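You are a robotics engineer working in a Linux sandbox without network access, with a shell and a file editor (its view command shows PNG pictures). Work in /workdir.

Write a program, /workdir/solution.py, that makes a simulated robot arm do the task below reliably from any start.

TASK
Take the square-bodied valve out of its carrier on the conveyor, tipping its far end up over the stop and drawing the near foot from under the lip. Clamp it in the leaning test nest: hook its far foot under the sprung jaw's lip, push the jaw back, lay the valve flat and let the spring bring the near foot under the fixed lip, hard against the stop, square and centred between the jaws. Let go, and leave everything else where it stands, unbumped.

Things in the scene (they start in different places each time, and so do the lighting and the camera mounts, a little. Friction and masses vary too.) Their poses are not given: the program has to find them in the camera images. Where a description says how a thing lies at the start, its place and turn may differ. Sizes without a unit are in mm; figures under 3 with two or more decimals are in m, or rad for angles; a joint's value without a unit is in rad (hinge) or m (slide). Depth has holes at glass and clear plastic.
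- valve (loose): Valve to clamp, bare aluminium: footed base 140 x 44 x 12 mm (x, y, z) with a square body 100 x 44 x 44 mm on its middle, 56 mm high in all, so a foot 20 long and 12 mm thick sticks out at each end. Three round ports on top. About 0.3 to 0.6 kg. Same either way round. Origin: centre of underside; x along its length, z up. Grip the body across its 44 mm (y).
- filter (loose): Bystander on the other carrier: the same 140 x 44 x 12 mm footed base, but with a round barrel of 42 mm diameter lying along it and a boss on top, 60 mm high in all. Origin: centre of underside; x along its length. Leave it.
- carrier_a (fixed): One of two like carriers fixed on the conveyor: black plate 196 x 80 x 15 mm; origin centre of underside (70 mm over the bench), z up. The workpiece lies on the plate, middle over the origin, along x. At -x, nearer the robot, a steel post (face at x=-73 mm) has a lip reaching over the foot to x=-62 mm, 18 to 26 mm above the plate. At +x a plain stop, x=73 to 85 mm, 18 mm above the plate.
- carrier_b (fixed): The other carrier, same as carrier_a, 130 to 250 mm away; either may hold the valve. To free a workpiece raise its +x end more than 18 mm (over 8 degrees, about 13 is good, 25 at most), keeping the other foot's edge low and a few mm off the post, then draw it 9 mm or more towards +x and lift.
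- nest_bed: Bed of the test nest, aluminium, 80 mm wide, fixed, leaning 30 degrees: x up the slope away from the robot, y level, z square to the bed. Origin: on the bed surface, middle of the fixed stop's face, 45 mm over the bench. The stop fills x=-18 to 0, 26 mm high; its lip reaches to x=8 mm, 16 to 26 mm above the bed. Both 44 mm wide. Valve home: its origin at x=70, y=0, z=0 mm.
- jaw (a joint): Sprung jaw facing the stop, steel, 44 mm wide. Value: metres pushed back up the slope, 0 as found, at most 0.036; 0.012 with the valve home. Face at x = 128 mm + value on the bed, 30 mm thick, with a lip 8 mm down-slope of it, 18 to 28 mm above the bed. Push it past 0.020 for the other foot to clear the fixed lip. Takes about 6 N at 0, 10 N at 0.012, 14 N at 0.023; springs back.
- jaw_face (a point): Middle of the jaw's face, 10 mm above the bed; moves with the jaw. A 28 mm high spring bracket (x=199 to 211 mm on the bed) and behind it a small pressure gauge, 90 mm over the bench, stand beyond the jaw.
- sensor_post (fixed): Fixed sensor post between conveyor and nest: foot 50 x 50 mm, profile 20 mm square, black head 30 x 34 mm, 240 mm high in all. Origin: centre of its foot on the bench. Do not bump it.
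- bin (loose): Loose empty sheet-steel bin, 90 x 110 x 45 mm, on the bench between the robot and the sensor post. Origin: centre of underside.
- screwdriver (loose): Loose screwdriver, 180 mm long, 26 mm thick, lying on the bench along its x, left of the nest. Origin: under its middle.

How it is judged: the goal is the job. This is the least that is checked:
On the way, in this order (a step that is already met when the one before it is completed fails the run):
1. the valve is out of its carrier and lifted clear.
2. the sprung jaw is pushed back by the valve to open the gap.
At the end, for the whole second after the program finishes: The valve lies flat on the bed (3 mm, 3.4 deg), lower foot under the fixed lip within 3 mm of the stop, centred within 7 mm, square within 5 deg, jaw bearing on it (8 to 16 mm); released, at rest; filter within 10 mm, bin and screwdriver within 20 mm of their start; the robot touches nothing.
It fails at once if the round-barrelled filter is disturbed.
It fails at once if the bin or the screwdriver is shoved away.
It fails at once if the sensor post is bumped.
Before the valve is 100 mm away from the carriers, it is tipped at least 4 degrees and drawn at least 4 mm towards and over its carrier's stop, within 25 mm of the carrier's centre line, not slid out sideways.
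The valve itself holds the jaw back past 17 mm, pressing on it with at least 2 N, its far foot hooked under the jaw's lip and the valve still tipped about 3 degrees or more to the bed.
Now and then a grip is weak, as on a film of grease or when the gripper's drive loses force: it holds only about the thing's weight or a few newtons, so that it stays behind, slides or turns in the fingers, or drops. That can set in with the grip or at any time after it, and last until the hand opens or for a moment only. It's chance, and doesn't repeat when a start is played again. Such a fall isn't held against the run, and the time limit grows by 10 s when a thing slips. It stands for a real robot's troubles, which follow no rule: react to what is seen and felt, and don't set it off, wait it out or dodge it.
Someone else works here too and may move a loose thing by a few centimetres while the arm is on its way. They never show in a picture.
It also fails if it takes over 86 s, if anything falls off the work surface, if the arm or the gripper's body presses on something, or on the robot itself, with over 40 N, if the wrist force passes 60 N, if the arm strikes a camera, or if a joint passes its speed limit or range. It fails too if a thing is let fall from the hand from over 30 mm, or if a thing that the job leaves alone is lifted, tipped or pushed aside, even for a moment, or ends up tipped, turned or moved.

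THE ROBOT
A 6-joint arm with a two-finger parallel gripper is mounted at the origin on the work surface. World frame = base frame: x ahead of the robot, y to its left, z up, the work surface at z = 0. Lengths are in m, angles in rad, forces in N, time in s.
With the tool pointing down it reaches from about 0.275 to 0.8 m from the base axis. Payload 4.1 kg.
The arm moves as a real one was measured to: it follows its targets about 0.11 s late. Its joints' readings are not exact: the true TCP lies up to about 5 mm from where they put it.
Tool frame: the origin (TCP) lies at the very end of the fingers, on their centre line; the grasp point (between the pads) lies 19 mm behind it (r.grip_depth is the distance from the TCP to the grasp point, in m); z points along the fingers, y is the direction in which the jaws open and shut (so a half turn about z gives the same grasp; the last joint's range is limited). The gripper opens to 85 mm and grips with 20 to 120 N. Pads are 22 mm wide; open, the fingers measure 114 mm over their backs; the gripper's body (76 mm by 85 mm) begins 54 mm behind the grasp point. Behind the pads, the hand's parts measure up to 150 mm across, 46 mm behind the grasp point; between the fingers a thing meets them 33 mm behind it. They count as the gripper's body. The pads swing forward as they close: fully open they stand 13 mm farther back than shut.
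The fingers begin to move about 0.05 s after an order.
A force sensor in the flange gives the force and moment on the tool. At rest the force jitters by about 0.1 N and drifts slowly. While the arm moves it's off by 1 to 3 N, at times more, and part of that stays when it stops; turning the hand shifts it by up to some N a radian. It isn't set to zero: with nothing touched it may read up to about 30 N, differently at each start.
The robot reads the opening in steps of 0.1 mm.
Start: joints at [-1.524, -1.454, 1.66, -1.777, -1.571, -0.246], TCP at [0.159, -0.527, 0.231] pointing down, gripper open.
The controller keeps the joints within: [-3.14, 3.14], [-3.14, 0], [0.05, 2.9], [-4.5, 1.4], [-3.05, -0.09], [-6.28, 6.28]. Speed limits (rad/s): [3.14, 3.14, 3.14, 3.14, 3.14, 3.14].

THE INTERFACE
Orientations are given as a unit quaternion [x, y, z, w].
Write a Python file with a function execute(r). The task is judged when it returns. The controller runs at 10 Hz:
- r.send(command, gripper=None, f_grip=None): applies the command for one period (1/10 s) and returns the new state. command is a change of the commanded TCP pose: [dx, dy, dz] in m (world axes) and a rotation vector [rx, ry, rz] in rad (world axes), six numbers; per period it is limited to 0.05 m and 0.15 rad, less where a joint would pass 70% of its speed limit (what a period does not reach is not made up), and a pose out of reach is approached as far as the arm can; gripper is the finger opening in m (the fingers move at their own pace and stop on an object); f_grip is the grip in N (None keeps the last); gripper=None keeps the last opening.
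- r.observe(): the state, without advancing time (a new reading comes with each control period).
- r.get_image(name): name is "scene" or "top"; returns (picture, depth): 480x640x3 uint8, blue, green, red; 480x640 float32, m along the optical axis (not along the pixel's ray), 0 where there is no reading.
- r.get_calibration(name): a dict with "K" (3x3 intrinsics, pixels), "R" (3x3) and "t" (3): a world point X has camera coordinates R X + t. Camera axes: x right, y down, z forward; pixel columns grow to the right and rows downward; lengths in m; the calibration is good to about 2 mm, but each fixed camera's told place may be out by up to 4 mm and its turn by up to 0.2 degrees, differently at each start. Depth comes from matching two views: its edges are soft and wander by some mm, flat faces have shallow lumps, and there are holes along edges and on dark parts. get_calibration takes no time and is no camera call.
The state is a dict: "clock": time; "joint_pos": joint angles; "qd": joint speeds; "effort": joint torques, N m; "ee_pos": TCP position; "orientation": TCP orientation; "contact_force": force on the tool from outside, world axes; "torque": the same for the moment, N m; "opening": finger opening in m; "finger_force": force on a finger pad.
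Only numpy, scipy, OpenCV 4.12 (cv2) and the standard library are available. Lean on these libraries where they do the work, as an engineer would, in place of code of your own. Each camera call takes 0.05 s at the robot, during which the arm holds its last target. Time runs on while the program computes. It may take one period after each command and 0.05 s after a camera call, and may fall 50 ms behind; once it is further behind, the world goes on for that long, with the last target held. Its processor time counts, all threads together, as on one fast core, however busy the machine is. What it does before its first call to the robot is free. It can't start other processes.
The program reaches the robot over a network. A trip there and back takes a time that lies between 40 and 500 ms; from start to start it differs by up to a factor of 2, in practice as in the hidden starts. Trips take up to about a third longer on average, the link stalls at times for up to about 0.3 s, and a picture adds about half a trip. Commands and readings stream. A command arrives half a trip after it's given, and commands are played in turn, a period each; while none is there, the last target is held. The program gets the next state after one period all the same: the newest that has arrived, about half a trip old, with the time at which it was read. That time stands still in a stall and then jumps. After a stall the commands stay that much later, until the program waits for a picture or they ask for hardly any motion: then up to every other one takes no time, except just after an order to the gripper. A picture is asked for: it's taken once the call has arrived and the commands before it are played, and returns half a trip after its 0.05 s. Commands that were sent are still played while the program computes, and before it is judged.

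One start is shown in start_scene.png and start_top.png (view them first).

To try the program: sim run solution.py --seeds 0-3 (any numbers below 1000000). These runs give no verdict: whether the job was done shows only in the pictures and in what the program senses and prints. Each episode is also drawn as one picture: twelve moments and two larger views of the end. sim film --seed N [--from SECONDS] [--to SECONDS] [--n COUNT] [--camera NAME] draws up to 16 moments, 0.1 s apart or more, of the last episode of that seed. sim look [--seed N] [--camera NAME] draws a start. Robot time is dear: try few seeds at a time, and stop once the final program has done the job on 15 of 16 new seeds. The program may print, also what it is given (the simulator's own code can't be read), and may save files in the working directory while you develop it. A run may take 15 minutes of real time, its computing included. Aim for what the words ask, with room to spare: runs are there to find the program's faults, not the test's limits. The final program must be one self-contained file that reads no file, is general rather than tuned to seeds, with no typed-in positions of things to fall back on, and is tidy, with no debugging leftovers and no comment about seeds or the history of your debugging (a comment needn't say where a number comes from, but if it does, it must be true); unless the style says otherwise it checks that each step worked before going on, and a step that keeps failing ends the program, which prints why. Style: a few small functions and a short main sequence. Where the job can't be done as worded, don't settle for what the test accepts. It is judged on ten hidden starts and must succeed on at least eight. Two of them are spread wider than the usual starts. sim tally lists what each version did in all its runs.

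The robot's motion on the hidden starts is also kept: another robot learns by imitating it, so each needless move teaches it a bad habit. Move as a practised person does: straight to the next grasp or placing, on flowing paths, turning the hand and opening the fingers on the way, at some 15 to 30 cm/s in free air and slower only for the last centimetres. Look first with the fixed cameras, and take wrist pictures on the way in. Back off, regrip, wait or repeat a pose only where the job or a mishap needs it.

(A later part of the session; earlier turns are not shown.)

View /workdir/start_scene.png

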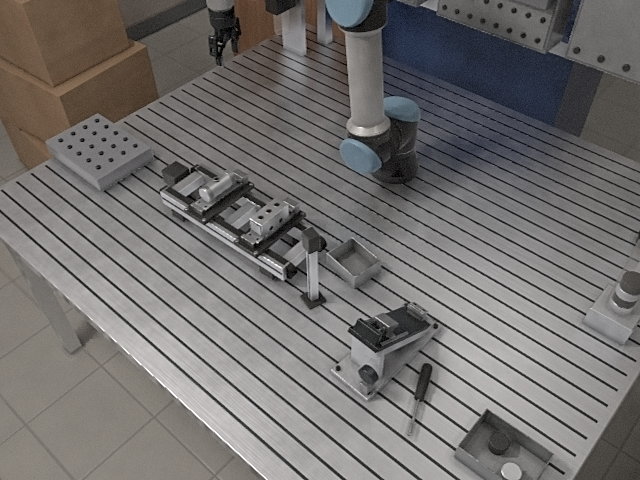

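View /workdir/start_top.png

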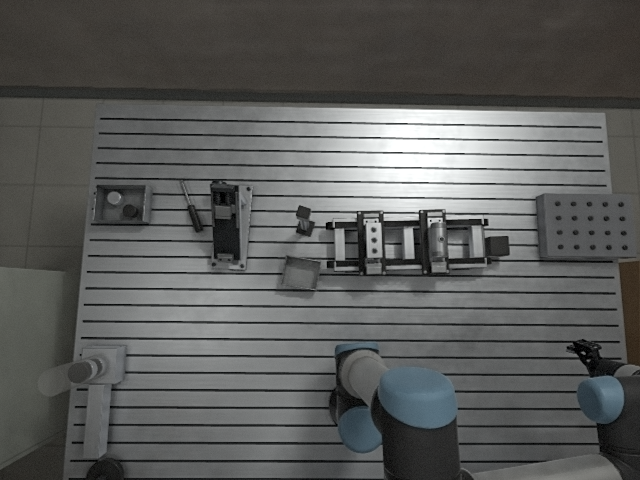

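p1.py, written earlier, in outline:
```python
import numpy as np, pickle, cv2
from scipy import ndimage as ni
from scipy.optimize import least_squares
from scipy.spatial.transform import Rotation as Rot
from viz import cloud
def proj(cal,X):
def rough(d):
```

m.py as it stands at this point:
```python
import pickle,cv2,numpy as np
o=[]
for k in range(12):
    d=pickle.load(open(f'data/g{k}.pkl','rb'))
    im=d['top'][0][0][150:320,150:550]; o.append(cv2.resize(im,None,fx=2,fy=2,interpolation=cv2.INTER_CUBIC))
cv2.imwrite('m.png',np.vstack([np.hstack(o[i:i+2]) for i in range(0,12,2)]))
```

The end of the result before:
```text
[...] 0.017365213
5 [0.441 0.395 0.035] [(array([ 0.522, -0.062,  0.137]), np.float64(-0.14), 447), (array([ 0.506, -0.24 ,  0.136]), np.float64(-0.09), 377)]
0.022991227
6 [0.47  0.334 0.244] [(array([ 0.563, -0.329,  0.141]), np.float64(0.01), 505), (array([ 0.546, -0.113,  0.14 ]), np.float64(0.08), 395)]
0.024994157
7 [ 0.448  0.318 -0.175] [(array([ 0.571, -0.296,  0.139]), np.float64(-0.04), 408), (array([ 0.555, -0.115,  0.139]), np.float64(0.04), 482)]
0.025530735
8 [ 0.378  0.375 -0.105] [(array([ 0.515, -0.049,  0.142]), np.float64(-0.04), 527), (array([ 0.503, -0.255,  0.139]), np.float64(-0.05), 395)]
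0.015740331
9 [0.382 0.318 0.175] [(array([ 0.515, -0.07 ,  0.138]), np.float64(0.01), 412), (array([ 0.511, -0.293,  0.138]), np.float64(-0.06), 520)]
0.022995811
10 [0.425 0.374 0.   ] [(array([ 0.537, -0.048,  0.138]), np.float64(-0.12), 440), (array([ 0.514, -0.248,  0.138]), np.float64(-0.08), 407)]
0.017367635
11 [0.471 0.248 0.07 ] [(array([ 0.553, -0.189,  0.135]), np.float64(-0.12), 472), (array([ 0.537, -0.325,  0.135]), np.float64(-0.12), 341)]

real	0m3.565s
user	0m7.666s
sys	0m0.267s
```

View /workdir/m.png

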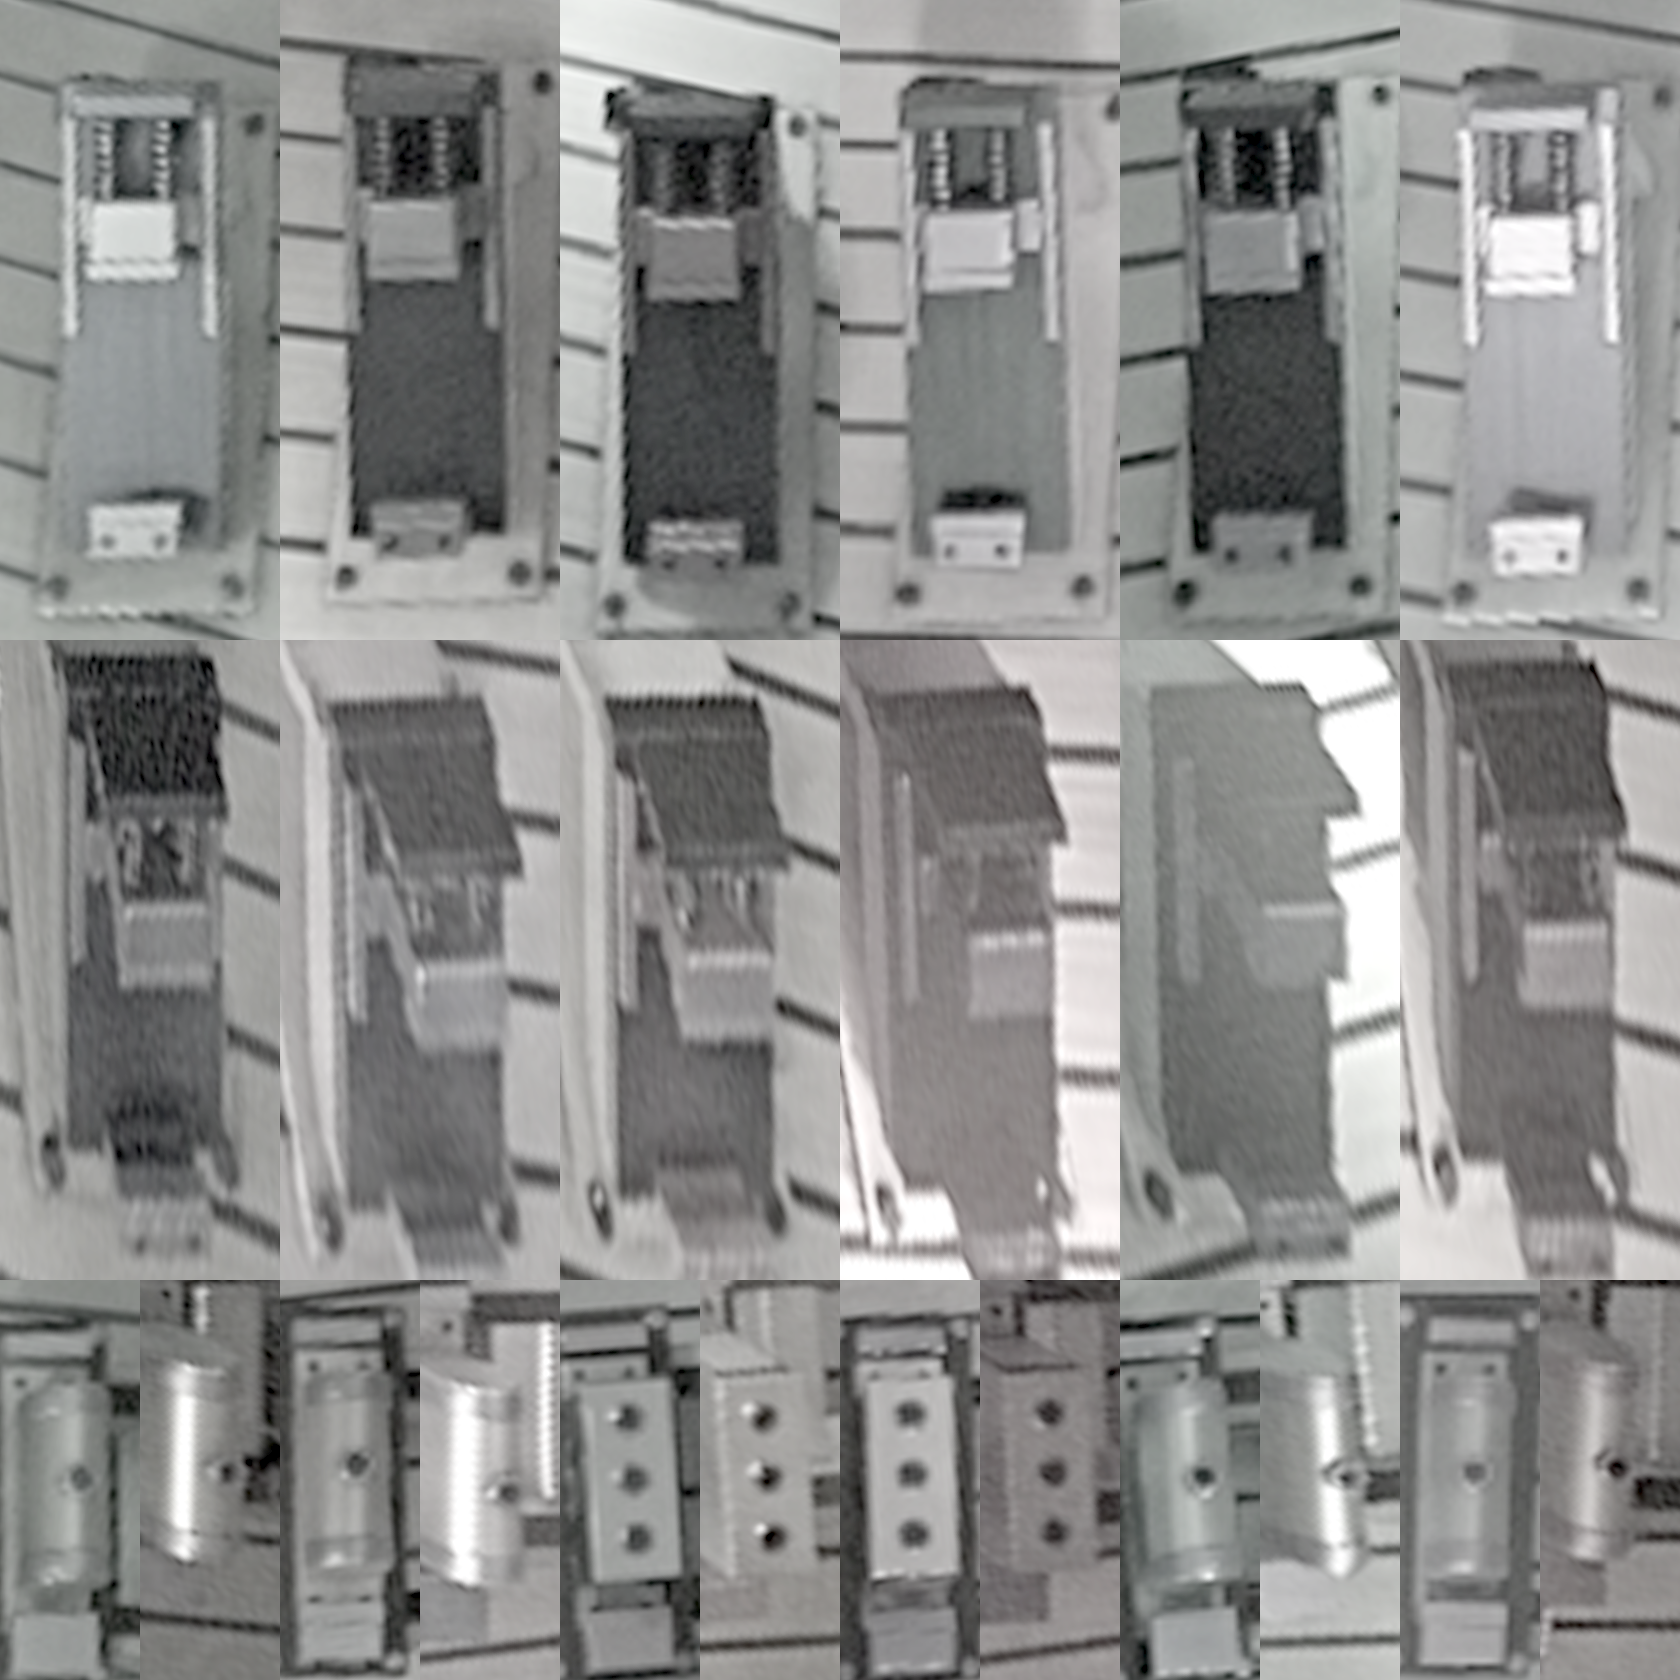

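```bash
cd /workdir; cat > vis.py <<'E'
import itertools
from collections import namedtuple

import cv2
import numpy as np
from scipy import ndimage
from scipy.spatial.transform import Rotation

MM = 1e-3
SLOPE = np.radians(30)
PLATE_Z, NEST_Z = 85 * MM, 45 * MM

def pose(x=0., y=0., z=0., yaw=0., pitch=0., roll=0.):
    """Homogeneous transform, or a stack of them; a positive pitch raises the +x end."""
    p = np.stack(np.broadcast_arrays(x, y, z, yaw, np.negative(pitch), roll), -1)
    T = np.tile(np.eye(4), p.shape[:-1] + (1, 1))
    T[..., :3, :3] = Rotation.from_euler("ZYX", p[..., 3:]).as_matrix()
    T[..., :3, 3] = p[..., :3]
    return T

def apply(T, points):
    return points @ T[..., :3, :3].swapaxes(-1, -2) + T[..., None, :3, 3]

Model = namedtuple("Model", "boxes edges faces spots")

def model(boxes, spots):
    """Sample the edges and faces of boxes given as (x0, x1, half width, z0, z1) in mm."""
    boxes = np.array([[(x0, -w, z0), (x1, w, z1)] for x0, x1, w, z0, z1 in boxes]) * MM
    edges, faces = [], []
    for low, high in boxes:
        for a, b in itertools.combinations(itertools.product((0, 1), repeat=3), 2):
            span = np.subtract(b, a) * (high - low)
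            if np.count_nonzero(span) == 1 and span.sum() > 15 * MM:
                n = max(1, round(span.sum() / 0.035))
                steps = (np.arange(5 * n) + 0.5) / (5 * n)
                edges += np.split(low + a * (high - low) + np.outer(steps, span), n)
        grid = np.array(list(itertools.product((0, .15, .38, .62, .85, 1), (0, .3, .7, 1), (0, .3, .7, 1))))
        faces += list(low + grid[(grid % 1 == 0).sum(1) == 1] * (high - low))
    return Model(boxes, np.array(edges), np.array(faces), np.array(spots) * MM)

VALVE = model([(-70, 70, 22, 0, 12), (-50, 50, 22, 12, 56)], [(x, 0, 56) for x in (-30, 0, 30)])
NEST = model([(-18, 0, 22, 0, 16), (-18, 8, 22, 16, 26), (128, 158, 22, 0, 18), (120, 158, 22, 18, 28), (-18,211,40,-10,0),(199,211,34,0,28)], [(-9,12,26),(-9,-12,26)])

class View:
    def __init__(self, r, name):
        picture, depth = r.get_image(name)
        cal = r.get_calibration(name)
        self.K, self.R = np.array(cal["K"]), np.array(cal["R"])
        self.eye = -self.R.T @ cal["t"]
        v, u = np.indices(depth.shape, np.float32)
        rays = np.dstack([u, v, np.ones_like(u)]) @ (np.linalg.inv(self.K).T @ self.R).astype(np.float32)
        cloud = self.eye + rays[::4, ::4] * depth[::4, ::4, None]
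        bench = (abs(cloud - (0.5, 0.1, 0)) < (0.25, 0.5, 0.02)).all(-1)
        self.depth = depth * np.float32(self.eye[2] / (self.eye[2] - np.median(cloud[bench][:, 2])))
        self.cloud = (self.eye + rays * self.depth[..., None])[depth > 0]
        grey = np.log(picture.mean(2, dtype=np.float32) + 15)
        fine = cv2.GaussianBlur(grey, (0, 0), 0.7)
        self.slope = np.dstack(np.gradient(fine)[::-1])
        self.dark = cv2.GaussianBlur(grey, (0, 0), 3) - cv2.GaussianBlur(grey, (0, 0), 1.2)

    def project(self, T, points):
        p = (apply(T, points) - self.eye) @ (self.K @ self.R).T
        return (p[..., :2] / p[..., 2:]).astype(np.float32), p[..., 2]

def sample(image, uv, how=cv2.INTER_LINEAR):
    return cv2.remap(image, uv, None, how)

def visible(view, shape, T, points):
    """Which model points are hidden neither by the model itself nor by something in front."""
    towards = apply(np.linalg.inv(T), view.eye[None]) - points
    ray = points[:, None] + towards[:, None] * np.geomspace(3e-4, 0.1, 24)[:, None]
    inside = [((ray > low + 1e-5) & (ray < high - 1e-5)).all(-1).any(-1) for low, high in shape.boxes]
    uv, z = view.project(T[None], points)
    seen = sample(view.depth, uv, cv2.INTER_NEAREST)[0]
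    return ~np.any(inside, 0) & ((seen == 0) | (seen > z[0] - 0.04))

def scorer(view, shape, T):
    edges = shape.edges[visible(view, shape, T, shape.edges.reshape(-1, 3)).reshape(-1, 5).sum(1) >= 4]
    faces, spots = (p[visible(view, shape, T, p)] for p in (shape.faces, shape.spots))
    points = np.vstack([edges.reshape(-1, 3), faces, spots, [(0, 0, 0)]])
    a, b, c = np.cumsum([5 * len(edges), len(faces), len(spots)])
    def score(poses):
        uv, z = view.project(poses, points)
        lines = uv[:, :a].reshape(len(poses), -1, 5, 2)
        along = lines[:, :, -1] - lines[:, :, 0]
        slope = sample(view.slope, uv)[:, :a].reshape(lines.shape).mean(2)
        step = abs(slope[..., 0] * along[..., 1] - slope[..., 1] * along[..., 0]) / (np.linalg.norm(along, axis=-1) + 2)
        seen = sample(view.depth, uv, cv2.INTER_NEAREST)[:, a:b]
        agree = np.where(seen > 0, np.exp(-((seen - z[:, a:b]) / 0.015) ** 2), 0.5)
        dark = sample(view.dark, uv)[:, b:c]
        return np.c_[(step / (step + 0.08)).sum(1), 0.2 * agree.sum(1), 3 * (dark / (abs(dark) + 0.15)).sum(1)]
    return score

def fit(views, shape, place, spread, rounds=8, n=200):
    """Cross-entropy search for the parameters p whose pose place(*p) best explains the views."""
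    rng = np.random.default_rng(0)
    mean, cov = np.zeros(len(spread)), np.diag(np.square(spread))
    for i in range(rounds):
        if i % 4 == 0:
            scorers = [scorer(view, shape, place(*mean)) for view in views]
        p = rng.multivariate_normal(mean, cov, n)
        poses = place(*p.T)
        parts = sum(score(poses) for score in scorers)
        total = parts.sum(1) - 0.15 * np.square(p / spread).sum(1)
        order = np.argsort(-total)[:n // 10]
        best = p[order]
        mean, cov = best.mean(0), 0.8 * np.cov(best.T) + 0.2 * cov
    return place(*mean), parts[order].mean(0)
E
cat > t1.py <<'E'
import pickle,time,sys
from vis import *
from p1 import rough,rect
class Fake:
    def __init__(s,d,i=0): s.d=d; s.i=i
    def get_image(s,n): return s.d[n][min(s.i,len(s.d[n])-1)]
    def get_calibration(s,n): return s.d[n+'_cal']
def draw(v,im,shape,T,S=6,w=55):
    uv,_=v.project(T[None],shape.edges.reshape(-1,3)); uv=uv[0]; c=((uv.min(0)+uv.max(0))/2).round().astype(int)
    o=cv2.resize(cv2.getRectSubPix(im,(2*w+1,2*w+1),tuple(map(float,c))),None,fx=S,fy=S,interpolation=cv2.INTER_CUBIC); o=(255*(o/255.)**.6).astype(np.uint8)
    k=visible(v,shape,T,shape.edges.reshape(-1,3))
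    for p in np.vstack([uv[k],v.project(T[None],shape.spots)[0][0]]): cv2.circle(o,tuple(((p-c+w+.5)*S).astype(int)),1,(0,0,255),-1)
    return o
def xyy(T): return np.array([T[0,3]*1e3,T[1,3]*1e3,np.degrees(np.arctan2(T[1,0],T[0,0]))])
if __name__=='__main__':
  np.set_printoptions(precision=1,suppress=True,linewidth=200); ims=[]; acc=[]
  for k in range(12):
    d=pickle.load(open(f'data/g{k}.pkl','rb')); N,W=rough(d)
    t=time.process_time(); top,sc,top2=View(Fake(d),'top'),View(Fake(d),'scene'),View(Fake(d,1),'top'); t1=time.process_time()
    pl=lambda x,y,a: pose(N[0]+x,N[1]+y,NEST_Z,N[2]+a,SLOPE)
    r=[fit([v],NEST,pl,[.006,.006,.04]) for v in (top,top2,sc)]; t2=time.process_time()
    print(k,'nest',xyy(r[0][0]),xyy(pl(0,0,0))-xyy(r[0][0]),[xyy(q[0])-xyy(r[0][0]) for q in r[1:]],r[0][1],r[2][1],round(t1-t,2),round(t2-t1,2))
    if k<6: ims.append(np.vstack([draw(top,d['top'][0][0],NEST,r[0][0],4),draw(sc,d['scene'][0][0],NEST,r[2][0],4)]))
    T=r[0][0]; R=Rotation.from_euler('Z',np.radians(xyy(T)[2])).as_matrix()
    g=lambda n,o,R,z,x: (lambda a:(a-a.mean())/a.std())(np.log(rect(d[n][0][0],d[n+'_cal'],o,R,x,(-.08,.08),z).mean(2)+15))
    acc.append(np.hstack([g('top',T[:3,3],T[:3,:3],.027,(-.06,.28)),g('top',T[:3,3],T[:3,:3],0,(-.06,.28)),g('top',T[:3,3],R,-.035,(-.06,.28)),g('scene',T[:3,3],R,-.035,(-.06,.28))]))
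    for w in W:
        pl=lambda x,y,a: pose(w[0][0]+x,w[0][1]+y,PLATE_Z,w[1]+a)
        r=[fit([v],VALVE,pl,[.006,.006,.06]) for v in (top,top2,sc)]
        print('    ',xyy(r[0][0]),[xyy(q[0])-xyy(r[0][0]) for q in r[1:]],r[0][1],r[2][1])
  cv2.imwrite('m.png',np.vstack([np.hstack(ims[:3]),np.hstack(ims[3:])]))
  cv2.imwrite('m2.png',np.clip(np.mean(acc,0)*60+128,0,255).astype(np.uint8))
E
OMP_NUM_THREADS=1 OPENBLAS_NUM_THREADS=1 python3 t1.py | grep -v '^0\.0'
```

View /workdir/m.png

View /workdir/m2.png

```text
0 nest [478.1 343.1  16.6] [-4.7 -2.2 -0.6] [array([ 0.2,  0.1, -0.1]), array([10.9, -4.7, -1. ])] [30.6 15.8 -1.1] [26.7 12.7  1.7] 0.08 0.15
     [ 608.2 -287.6    6.8] [array([-0.,  0.,  0.]), array([ 5.7,  2.5, -1.2])] [13.8  5.3 -0.9] [15.1  3.8  2.6]
     [582.5 -71.7   6.2] [array([-0.9, -0.5, -0.3]), array([ 5.9, -2.8, -0. ])] [14.5  5.4  6.5] [15.2  5.1  6.5]
1 nest [370.9 311.9   6.8] [-11.   -0.2  -0.8] [array([-0.4, -0.4,  0. ]), array([-9. , -4.9,  0.1])] [33.6 13.9  3.4] [24.3 13.8 -1.6] 0.09 0.16
     [ 520.3 -119.2   -5.7] [array([ 5.5, -0.5, -1.9]), array([-11.4, -10.9,   0.1])] [14.6  4.2 -0.7] [12.6  5.   4.1]
     [ 498.9 -301.5   -7.4] [array([-0.2,  0. , -0.2]), array([-12.8,  -6.3,   0.1])] [14.3  5.6  7. ] [14.2  5.   6.6]
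2 nest [465.9 248.   14.5] [ 0.8 -0.6 -0.5] [array([-0.2, -0.3,  0.2]), array([ 3.7, -0.1, -0.1])] [37.6 15.7  2.8] [25.7 14.1  0.8] 0.06 0.15
     [ 479.4 -163.5    0.7] [array([ 0.1,  0.9, -1. ]), array([1.6, 3.9, 0. ])] [13.3  4.9  6.8] [10.7  5.8  6.9]
     [ 483.3 -376.1   -0. ] [array([ 0.5, -0.4,  0.7]), array([-3.2,  3. ,  0.2])] [16.2  5.1 -0.4] [12.7  4.5  1.1]
3 nest [476.1 357.4  -0.3] [-5.6 -1.9  0.3] [array([ 0.4, -0.1,  0. ]), array([-2.6,  4.8, -0.9])] [37.  15.9  3.7] [30.8 13.2  3.1] 0.06 0.16
     [ 559.6 -110.8   -5.6] [array([ 0.4, -0. ,  0.1]), array([ 3.9, -1.1,  0.4])] [14.9  4.3  1.5] [11.4  4.2  4.8]
     [ 543.3 -302.7   -6. ] [array([-0.1,  0.3,  0.4]), array([-4. ,  5.8,  0.6])] [16.3  5.   6.7] [13.   4.3  6.5]
4 nest [434.4 370.    9. ] [ 0.8  2.1 -1. ] [array([-0.2,  0.7, -0.5]), array([-0.1, -3.3,  0. ])] [35.5 14.6  3.7] [30.  12.5  2.3] 0.06 0.14
     [573.9 -93.1  -3.1] [array([0. , 0. , 0.4]), array([ -1.4, -11.7,   1.3])] [14.9  3.9 -0.5] [14.1  4.6  3.3]
     [ 560.3 -245.8   -3.1] [array([-0.1, -0. , -0.4]), array([ 4.8, -2.7, -0.7])] [14.5  5.1  7.1] [14.7  4.5  6.7]
5 nest [443.9 392.    3.2] [-3.4  2.9 -1.2] [array([ 0.1,  0. , -0.3]), array([ 1.8,  2. , -0. ])] [29.5 14.8  0.7] [22.5 13.4  2.8] 0.06 0.17
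     [525.1 -63.7  -7. ] [array([-0.1,  0.3, -0.8]), array([1.1, 1.4, 0.3])] [17.5  4.5  7.1] [11.5  5.1  6.9]
     [ 507.  -241.6   -6.5] [array([ 0.1, -0.1,  0.1]), array([ 4.3, -1.4,  1.2])] [13.4  4.8 -1.3] [11.6  4.8  1.9]
6 nest [475.4 335.7  15. ] [-5.7 -1.4 -1. ] [array([ 0.2, -0.1, -1. ]), array([-3.5,  1. , -1. ])] [33.2 15.2  2.6] [27.8 13.1  1.4] 0.06 0.15
     [ 563.4 -333.3    3.4] [array([ 0.1,  0.7, -0.4]), array([-2.9,  3.9, -0.1])] [15.   5.2  7. ] [14.3  4.6  6.5]
     [ 548.  -115.2    3.1] [array([-0.3,  0.1, -0.4]), array([-7.4, -5. , -0.9])] [13.8  4.6  0.2] [12.3  4.6  3.7]
7 nest [452.6 313.3  -8.1] [-5.   4.2 -1.9] [array([ 0.5,  0.3, -0.1]), array([ 3.2,  0.2, -0.9])] [37.2 14.5  2.9] [18.3 14.   3.2] 0.06 0.16
     [ 570.4 -300.6    2.7] [array([-0.1, -0.1,  0.1]), array([ -4. , -10.4,   0.8])] [12.6  5.  -0.4] [10.1  3.9  5.1]
     [ 558.6 -117.9    3.8] [array([ 0. , -0.6,  0.2]), array([ 3.8,  1.8, -0.3])] [16.5  4.7  7.1] [12.2  5.4  6.6]
8 nest [378.6 379.3  -7.8] [-0.7 -4.   1.8] [array([ 0.5, -0.1,  0. ]), array([ 0.3,  1. , -0.3])] [37.3 15.5  3.6] [25.6 15.2  1.5] 0.07 0.16
     [518.4 -49.7  -3.3] [array([-2.4, -1.1,  0.2]), array([-3.7,  3.6,  0.8])] [17.   5.1  7. ] [11.4  4.9  6.8]
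     [ 510.6 -261.3   -4.1] [array([-0.5,  0. ,  0.7]), array([-5.9,  4.9,  0.7])] [13.8  4.7  0.5] [11.9  4.1  1.7]
9 nest [385.8 318.5  11.4] [-4.2 -0.  -1.4] [array([-0. , -0.2,  0.2]), array([ 7. ,  0.2, -1.9])] [30.4 16.8 -1.5] [24.1 11.9  2.5] 0.06 0.16
     [518.3 -69.8  -0.3] [array([ 0.1,  0.4, -0.6]), array([-0.3, -6.7, -0.7])] [13.9  4.7 -0.8] [10.7  4.5  4.5]
     [ 511.5 -296.7   -1.2] [array([ 1. , -0.2,  0.3]), array([ 6.1,  2.2, -0.6])] [12.5  5.2  6.6] [12.8  4.8  7.1]
10 nest [428.2 372.2  -0.7] [-2.7  1.3  0.7] [array([ 0. , -0.4,  0.3]), array([ 4.1, -3.2,  1. ])] [31.8 15.2  1.3] [32.2 13.9  3.5] 0.06 0.15
     [538.9 -49.5  -6.5] [array([ 0.1, -0.5, -1.4]), array([ 4.1,  0.3, -0.7])] [17.9  4.6  6.6] [14.7  5.2  6.6]
     [ 516.2 -251.9   -6.7] [array([-0., -0.,  0.]), array([ 2.6, -9.5,  1.8])] [13.7  5.  -0.7] [12.2  3.9  3.7]
11 nest [466.1 249.3   5.5] [ 4.6 -1.  -1.5] [array([ 0.1,  0.1, -0.1]), array([ 6.2,  2.3, -0.7])] [27.3 15.4  1.9] [22.6 13.8  0. ] 0.06 0.15
     [ 555.5 -189.9   -5.5] [array([-0.2, -0.4, -0.1]), array([ 1.8,  8.1, -0.7])] [14.3  4.9  6.8] [12.9  5.6  6.2]
     [ 540.8 -328.5   -5.9] [array([ 0.6, -0. , -0. ]), array([-0.8, -0.8, -0.7])] [13.9  5.  -1.3] [13.6  4.5  3.4]
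```

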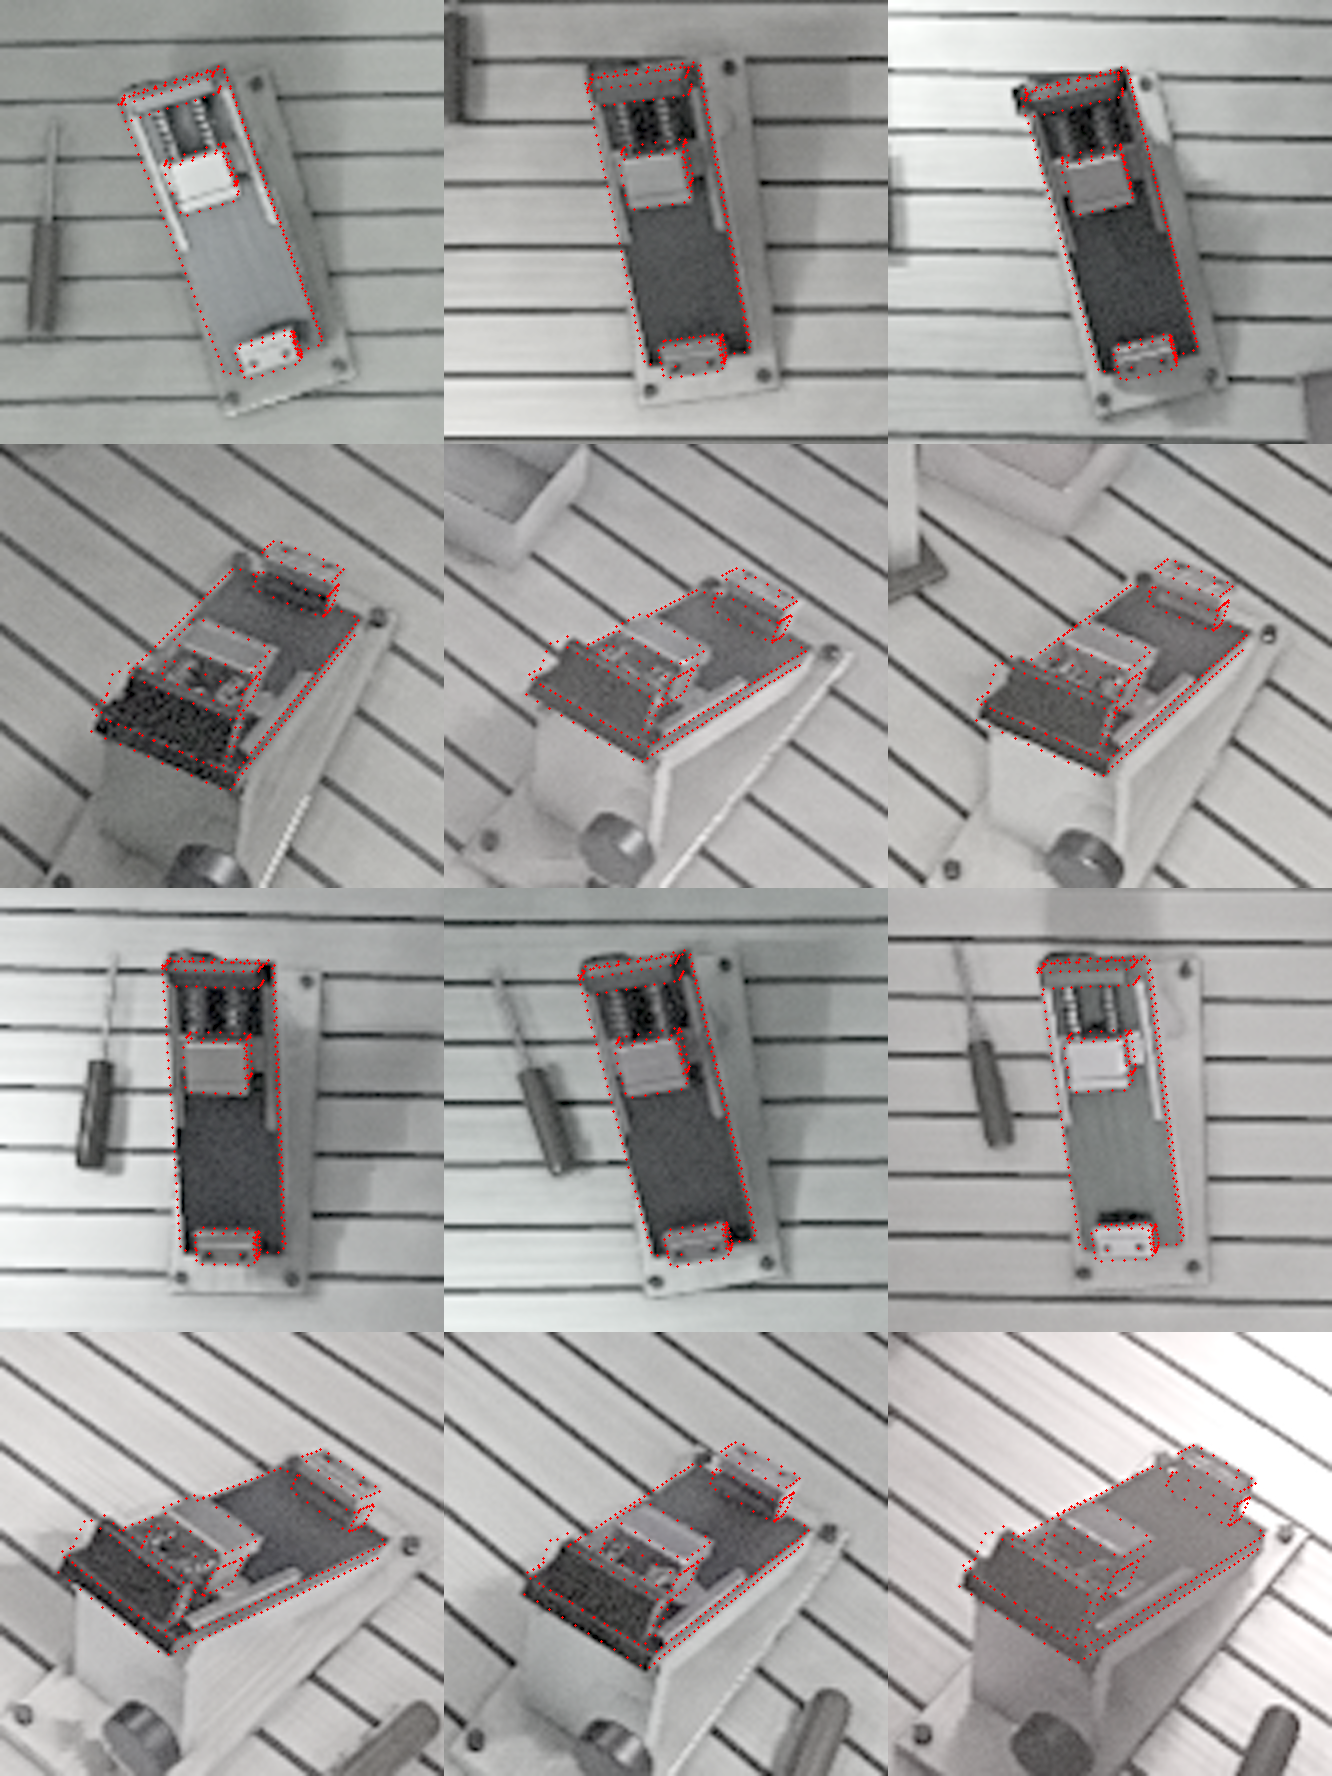

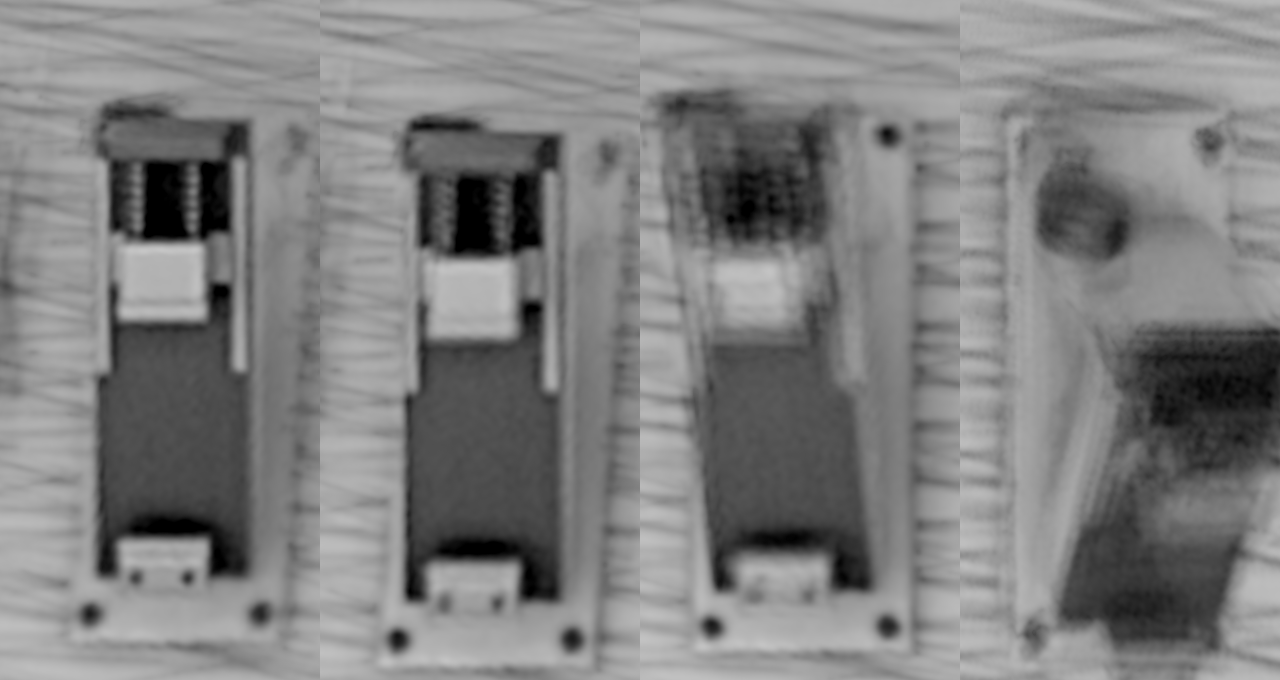

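```bash
cd /workdir; python3 - <<'E'
s=open('vis.py').read()
s=s.replace("(-18,211,40,-10,0),(199,211,34,0,28)], [(-9,12,26),(-9,-12,26)])","(-20,215,39,-10,0),(199,211,32,0,28)], [(x,s*y,z) for x,y,z in ((-9,13,26),(-46.5,44,-13.6),(167,44,-136.8)) for s in (-1,1)])")
open('vis.py','w').write(s)
E
OMP_NUM_THREADS=1 OPENBLAS_NUM_THREADS=1 python3 t1.py | grep nest
cat > body1.py <<'E'

def rough_nest(view):
    cell, corner = 0.005, np.array([0.2, 0.05])
    heights = np.zeros((140, 130), np.float32)
    ij = np.floor((view.cloud[:, :2] - corner) / cell).astype(int)
    k = ((ij >= 0) & (ij < heights.shape)).all(1)
    np.maximum.at(heights, tuple(ij[k].T), view.cloud[k, 2].astype(np.float32))
    a, b = np.mgrid[-27:28, -27:28] * cell
    found = []
    for yaw in np.radians(np.arange(-45, 46, 3)):
        c, s = np.cos(yaw), np.sin(yaw)
        x, y = a * c + b * s + 0.075, b * c - a * s
        ramp = np.where(abs(y) < 0.04, NEST_Z + x * np.tan(SLOPE), 0.01)
        ramp += 0.03 * ((abs(y) < 0.022) & ((x < 0) | (abs(x - 0.109) < 0.016)))
        mask = np.float32((x > -0.025) & (x < 0.17) & (abs(y) < 0.06))
        error = cv2.matchTemplate(heights, np.float32(ramp), cv2.TM_SQDIFF, mask=mask) / mask.sum()
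        centre = corner + (np.array(np.unravel_index(error.argmin(), error.shape)) + 27.5) * cell
        found.append((error.min(), *(centre - (0.075 * c, 0.075 * s)), yaw))
    return min(found)[1:]

def refine(view, shape, T, shift, turn):
    return fit([view], shape, lambda x, y, a: pose(x + T[0, 3], y + T[1, 3], T[2, 3], a) @ pose(*-T[:3, 3]) @ T, [shift, shift, turn])

def find_valve(view):
    cell, corner = 0.005, np.array([0.3, -0.6])
    P = view.cloud[abs(view.cloud[:, 2] - 0.143) < 0.017]
    ij = np.floor((P[:, :2] - corner) / cell).astype(int)
    grid = np.zeros((100, 150), bool)
    k = ((ij >= 0) & (ij < grid.shape)).all(1); P, ij = P[k], ij[k]
    grid[tuple(ij.T)] = True
    labels, n = ndimage.label(grid); out = []
    for i in range(1, n + 1):
        Q = P[labels[tuple(ij.T)] == i, :2]
        if 200 < len(Q) < 1000:
            e = np.linalg.svd(Q - Q.mean(0), full_matrices=False)[2][0]
            out.append(refine(view, VALVE, pose(*Q.mean(0), PLATE_Z, np.arctan(e[1] / e[0])), .005, .05))
    return max(out, key=lambda o: o[1][2])[0]

import pickle, os
GRIP = pose(z=14 * MM, roll=np.pi)
def tcp(s):
    T = np.eye(4); T[:3, :3] = Rotation.from_quat(s["orientation"]).as_matrix(); T[:3, 3] = s["ee_pos"]; return T
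def delta(A, B):
    return np.r_[B[:3, 3] - A[:3, 3], Rotation.from_matrix(B[:3, :3] @ A[:3, :3].T).as_rotvec()]
def moved(T, d):
    T = T.copy(); T[:3, 3] += d[:3]; T[:3, :3] = Rotation.from_rotvec(d[3:]).as_matrix() @ T[:3, :3]; return T
class Arm:
    def __init__(self, r):
        self.r = r; self.state = r.observe(); self.target = tcp(self.state); self.grip = GRIP; self.log = []; self.tag = ''
    def step(self, T=None, **k):
        T = self.target if T is None else T
        self.state = self.r.send(delta(self.target, T), **k); self.target = T
        self.log.append((self.tag, T, self.state))
    def move(self, *legs, until=None, **k):
        times, knots = [0], [np.zeros(6)]
        for T, speed in legs:
            knots.append(delta(self.target, T @ self.grip)); d = knots[-1] - knots[-2]
            times.append(times[-1] + max(np.linalg.norm(d[:3]), 0.2 * np.linalg.norm(d[3:]), 1e-5) / speed)
        t = np.arange(-0.1, times[-1] + 0.3, 0.025)
        path = np.column_stack([np.interp(t, times, c) for c in np.transpose(knots)])
        path = ndimage.uniform_filter1d(path, 13, axis=0, mode="nearest")[::4]
        start = self.target
        for d in path:
            self.step(moved(start, d), **k)
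            if until and until(): return True
        return False
    def wait(self, n, **k):
        for _ in range(n): self.step(**k)

def tipped(x, z, deg, edge):
    return pose(x * MM, 0, z * MM, 0, np.radians(deg)) @ pose(-edge * MM)

class Rec:
    def __init__(s, r): s.r = r; s.pics = []
    def __getattr__(s, a): return getattr(s.r, a)
    def get_image(s, n):
        p = s.r.get_image(n); s.pics.append((n, p, s.r.get_calibration(n), s.r.observe())); return p

def execute(r):
    r = Rec(r); arm = Arm(r); info = {}
    try: run(r, arm, info)
    finally: pickle.dump((arm.log, r.pics, info), open(f'data/e{len(os.listdir("data"))}.pkl', 'wb')); print('saved', len(os.listdir('data')) - 1)

def run(r, arm, info):
    np.set_printoptions(precision=1, suppress=True)
    top = View(r, 'top'); x, y, a = rough_nest(top)
    nest = refine(top, NEST, pose(x, y, NEST_Z, a, SLOPE), .006, .04)[0]; valve = find_valve(top)
    arm.tag = 'go'; arm.move((valve @ pose(z=.085), .28), gripper=.075)
    scene = View(r, 'scene')
    n2 = refine(scene, NEST, nest, .007, .015)[0]; off = n2[:3, 3] - nest[:3, 3]
    v2 = refine(scene, VALVE, pose(*off) @ valve, .008, .03)
    print('cams', off * 1e3, (v2[0] - valve)[:3, 3] * 1e3, v2[1])
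    valve[:3, 3] += .4 * (v2[0] - valve)[:3, 3]; nest[:3, 3] += .4 * off
    info.update(nest=nest, valve=valve, off=off)
    arm.tag = 'down'; arm.move((valve @ pose(z=.02), .18), (valve, .08))
    arm.tag = 'close'; arm.wait(12, gripper=0, f_grip=100)
    arm.tag = 'out'
    up = valve @ tipped(-48, 45, 13, -70)
    hover = nest @ tipped(100, 30, -17, 70)
    def high(T, f):
        H = moved(up, f * delta(up, hover)); H[2, 3] = .30; return H
    arm.move((valve @ tipped(-68.5, 2, 7, -70), .05), (valve @ tipped(-63, 2.5, 12, -70), .05), (valve @ tipped(-51, 3, 13, -70), .04), (up, .12),
             (high(up, .1), .25), (high(up, .85), .28), (hover @ pose(z=.03), .22), (hover, .12))
    arm.wait(1)
    views = [View(r, 'scene'), View(r, 'top')]
    views[0].eye = views[0].eye - .6 * off; views[1].eye = views[1].eye + .4 * off
    for vs in ([views[0]], [views[1]], views):
        seen, sc = fit(vs, VALVE, lambda x, y, z, p: hover @ pose(x, y, z, 0, p), [.004, .004, .004, .02])
        print('inhand', delta(np.eye(4), np.linalg.inv(hover) @ seen) * 1e3, sc)
    info.update(hover=hover, seen=seen)
    arm.grip = np.linalg.inv(seen) @ arm.target
    arm.tag = 'lower'; arm.move((nest @ tipped(112, 5, -17, 70), .06)); arm.wait(3)
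    f0 = arm.state['contact_force']
    arm.tag = 'touch'; arm.move((nest @ tipped(112, -4, -17, 70), .004), until=lambda: (arm.state['contact_force'] - f0) @ nest[:3, 2] > 3); arm.wait(5)
    z = (np.linalg.inv(nest) @ arm.target @ np.linalg.inv(arm.grip) @ pose(.07))[2, 3] + .003; print('bed', z)
    N = nest @ pose(z=z - .0015)
    arm.tag = 'push'; arm.move((N @ tipped(112, 1.5, -17, 70), .02), (N @ tipped(126, 1.5, -16, 70), .03), (N @ tipped(153, 1.5, -13, 70), .03)); arm.wait(3)
    arm.tag = 'lay'; arm.move((N @ tipped(155, 1.5, 0, 70), .04)); arm.wait(3)
    arm.tag = 'back'; arm.move((N @ tipped(142, 1.5, 0, 70), .02)); arm.wait(3)
    arm.tag = 'open'; arm.wait(8, gripper=.07)
    arm.tag = 'leave'; arm.move((N @ tipped(142, 100, 0, 70), .15))
    View(r, 'scene'), View(r, 'top')
E
cat vis.py body1.py > exp.py; sim run exp.py --seeds 1
cat > log.py <<'E'
import pickle,sys,numpy as np
from scipy.spatial.transform import Rotation
np.set_printoptions(precision=1,suppress=True,linewidth=200,floatmode='fixed',sign=' ')
log,pics,info=pickle.load(open(f'data/e{sys.argv[1]}.pkl','rb')); N=info['nest']
a,b=(float(sys.argv[2]),float(sys.argv[3])) if len(sys.argv)>2 else (0,99)
f0=log[0][2]['contact_force']; m0=log[0][2]['torque']
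for tag,T,s in log:
    if a<=s['clock']<=b:
        R,o=(N[:3,:3],N[:3,3]) if s['ee_pos'][1]>.2 else (np.eye(3),0)
        print(f"{tag:6}{s['clock']:6.2f}",(T[:3,3]-o)@R*1e3,(s['ee_pos']-o)@R*1e3,'F',(s['contact_force']-f0)@R,'M',(s['torque']-m0)@R*100,f"{s['opening']*1e3:.1f} {s['finger_force']:.0f}")
E
```

```text
0 nest [479.7 343.   16.6] [-6.3 -2.2 -0.6] [array([ 0.1, -0. ,  0. ]), array([ 7.7, -4.4, -0.4])] [31.7 14.9  4.7] [27.4 11.3  7. ] 0.07 0.16
1 nest [371.  311.5   6.9] [-11.1   0.2  -0.9] [array([-1.4, -0.2, -0. ]), array([-12.7,  -2.9,   0.2])] [33.1 13.7 10.1] [25.4 11.3  4.5] 0.08 0.16
2 nest [465.7 247.5  14.3] [ 1.1 -0.1 -0.3] [array([ 0. ,  0.3, -0.1]), array([0.9, 1.2, 0.5])] [37.8 15.6 10.3] [24.6 12.7  7. ] 0.05 0.16
3 nest [475.5 357.4  -0.1] [-5.  -1.9  0.1] [array([ 0.8, -0.2, -0.2]), array([-3.5,  3.8, -0.2])] [36.8 16.1 11. ] [30.8 12.6  9.7] 0.07 0.16
4 nest [435.1 370.1   8.3] [ 0.1  1.9 -0.3] [array([ 0.2,  0.4, -0.2]), array([-0.7, -3.3,  1.2])] [36.  14.4  9.9] [31.3 12.2  9.7] 0.06 0.16
5 nest [444.  393.2   3.2] [-3.5  1.7 -1.2] [array([ 0.1, -0.8, -0. ]), array([-0.3,  0.6,  0.7])] [27.6 15.2  7. ] [22.6 12.4  9.9] 0.07 0.16
6 nest [474.9 336.   13.5] [-5.2 -1.6  0.5] [array([ 0.7, -0.4,  0.5]), array([-3.8,  1.2,  0.8])] [33.6 15.   8.8] [28.9 12.5  5.8] 0.06 0.15
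7 nest [451.5 313.4  -8.9] [-3.9  4.2 -1.1] [array([-0. ,  0. ,  0.2]), array([3.8, 0. , 0.3])] [37.6 14.6  9.7] [17.9 13.8  8.1] 0.06 0.17
8 nest [378.4 379.4  -8.3] [-0.5 -4.   2.3] [array([-0.1, -0.1,  0. ]), array([-2.7,  1.9,  0.8])] [37.8 15.3  9.6] [25.9 13.6  8.1] 0.06 0.17
9 nest [385.2 318.3  11.3] [-3.5  0.2 -1.3] [array([-0. , -0.4,  0.2]), array([ 5.8, -0.1, -0.9])] [31.1 16.8  4.9] [25.4 10.1  8.3] 0.07 0.16
10 nest [428.3 372.7   0.9] [-2.8  0.8 -0.9] [array([ 0.1,  0.1, -0.1]), array([ 0.8, -3.5, -0.2])] [31.8 15.4  7.6] [32.1 13.4 10.5] 0.06 0.18
11 nest [465.9 249.6   4.9] [ 4.8 -1.3 -0.9] [array([ 0.2,  0.1, -0.2]), array([ 4.1,  3.2, -0.1])] [27.5 15.4  7.6] [24.  11.5  5.6] 0.06 0.17
seed 1: ran (26.06 s, 0.38 s of it while the program computed)
  peaks (forces smoothed over 0.04 s; joint_speed as a share of its limit): {'wrist_N': 10.7, 'joint_speed': 0.19}
  printed:
    cams [ 7.9 -3.7  0. ] [ 6.5 -3.3  0. ] [14.8  5.   6.4]
    inhand [ -1.5   1.4   1.    0.  -11.5   0. ] [7.6 1.  3.6]
    inhand [-1.  -5.  -0.9  0.  -8.4  0. ] [4.2 0.8 0.1]
    inhand [-0.1  3.5  0.5 -0.   8.8  0. ] [10.4  1.7  3.7]
    bed -0.0009999999999999723
    saved 12
seed 1 drawn, picture: /workdir/pics/film_13_1.png
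1 run
```

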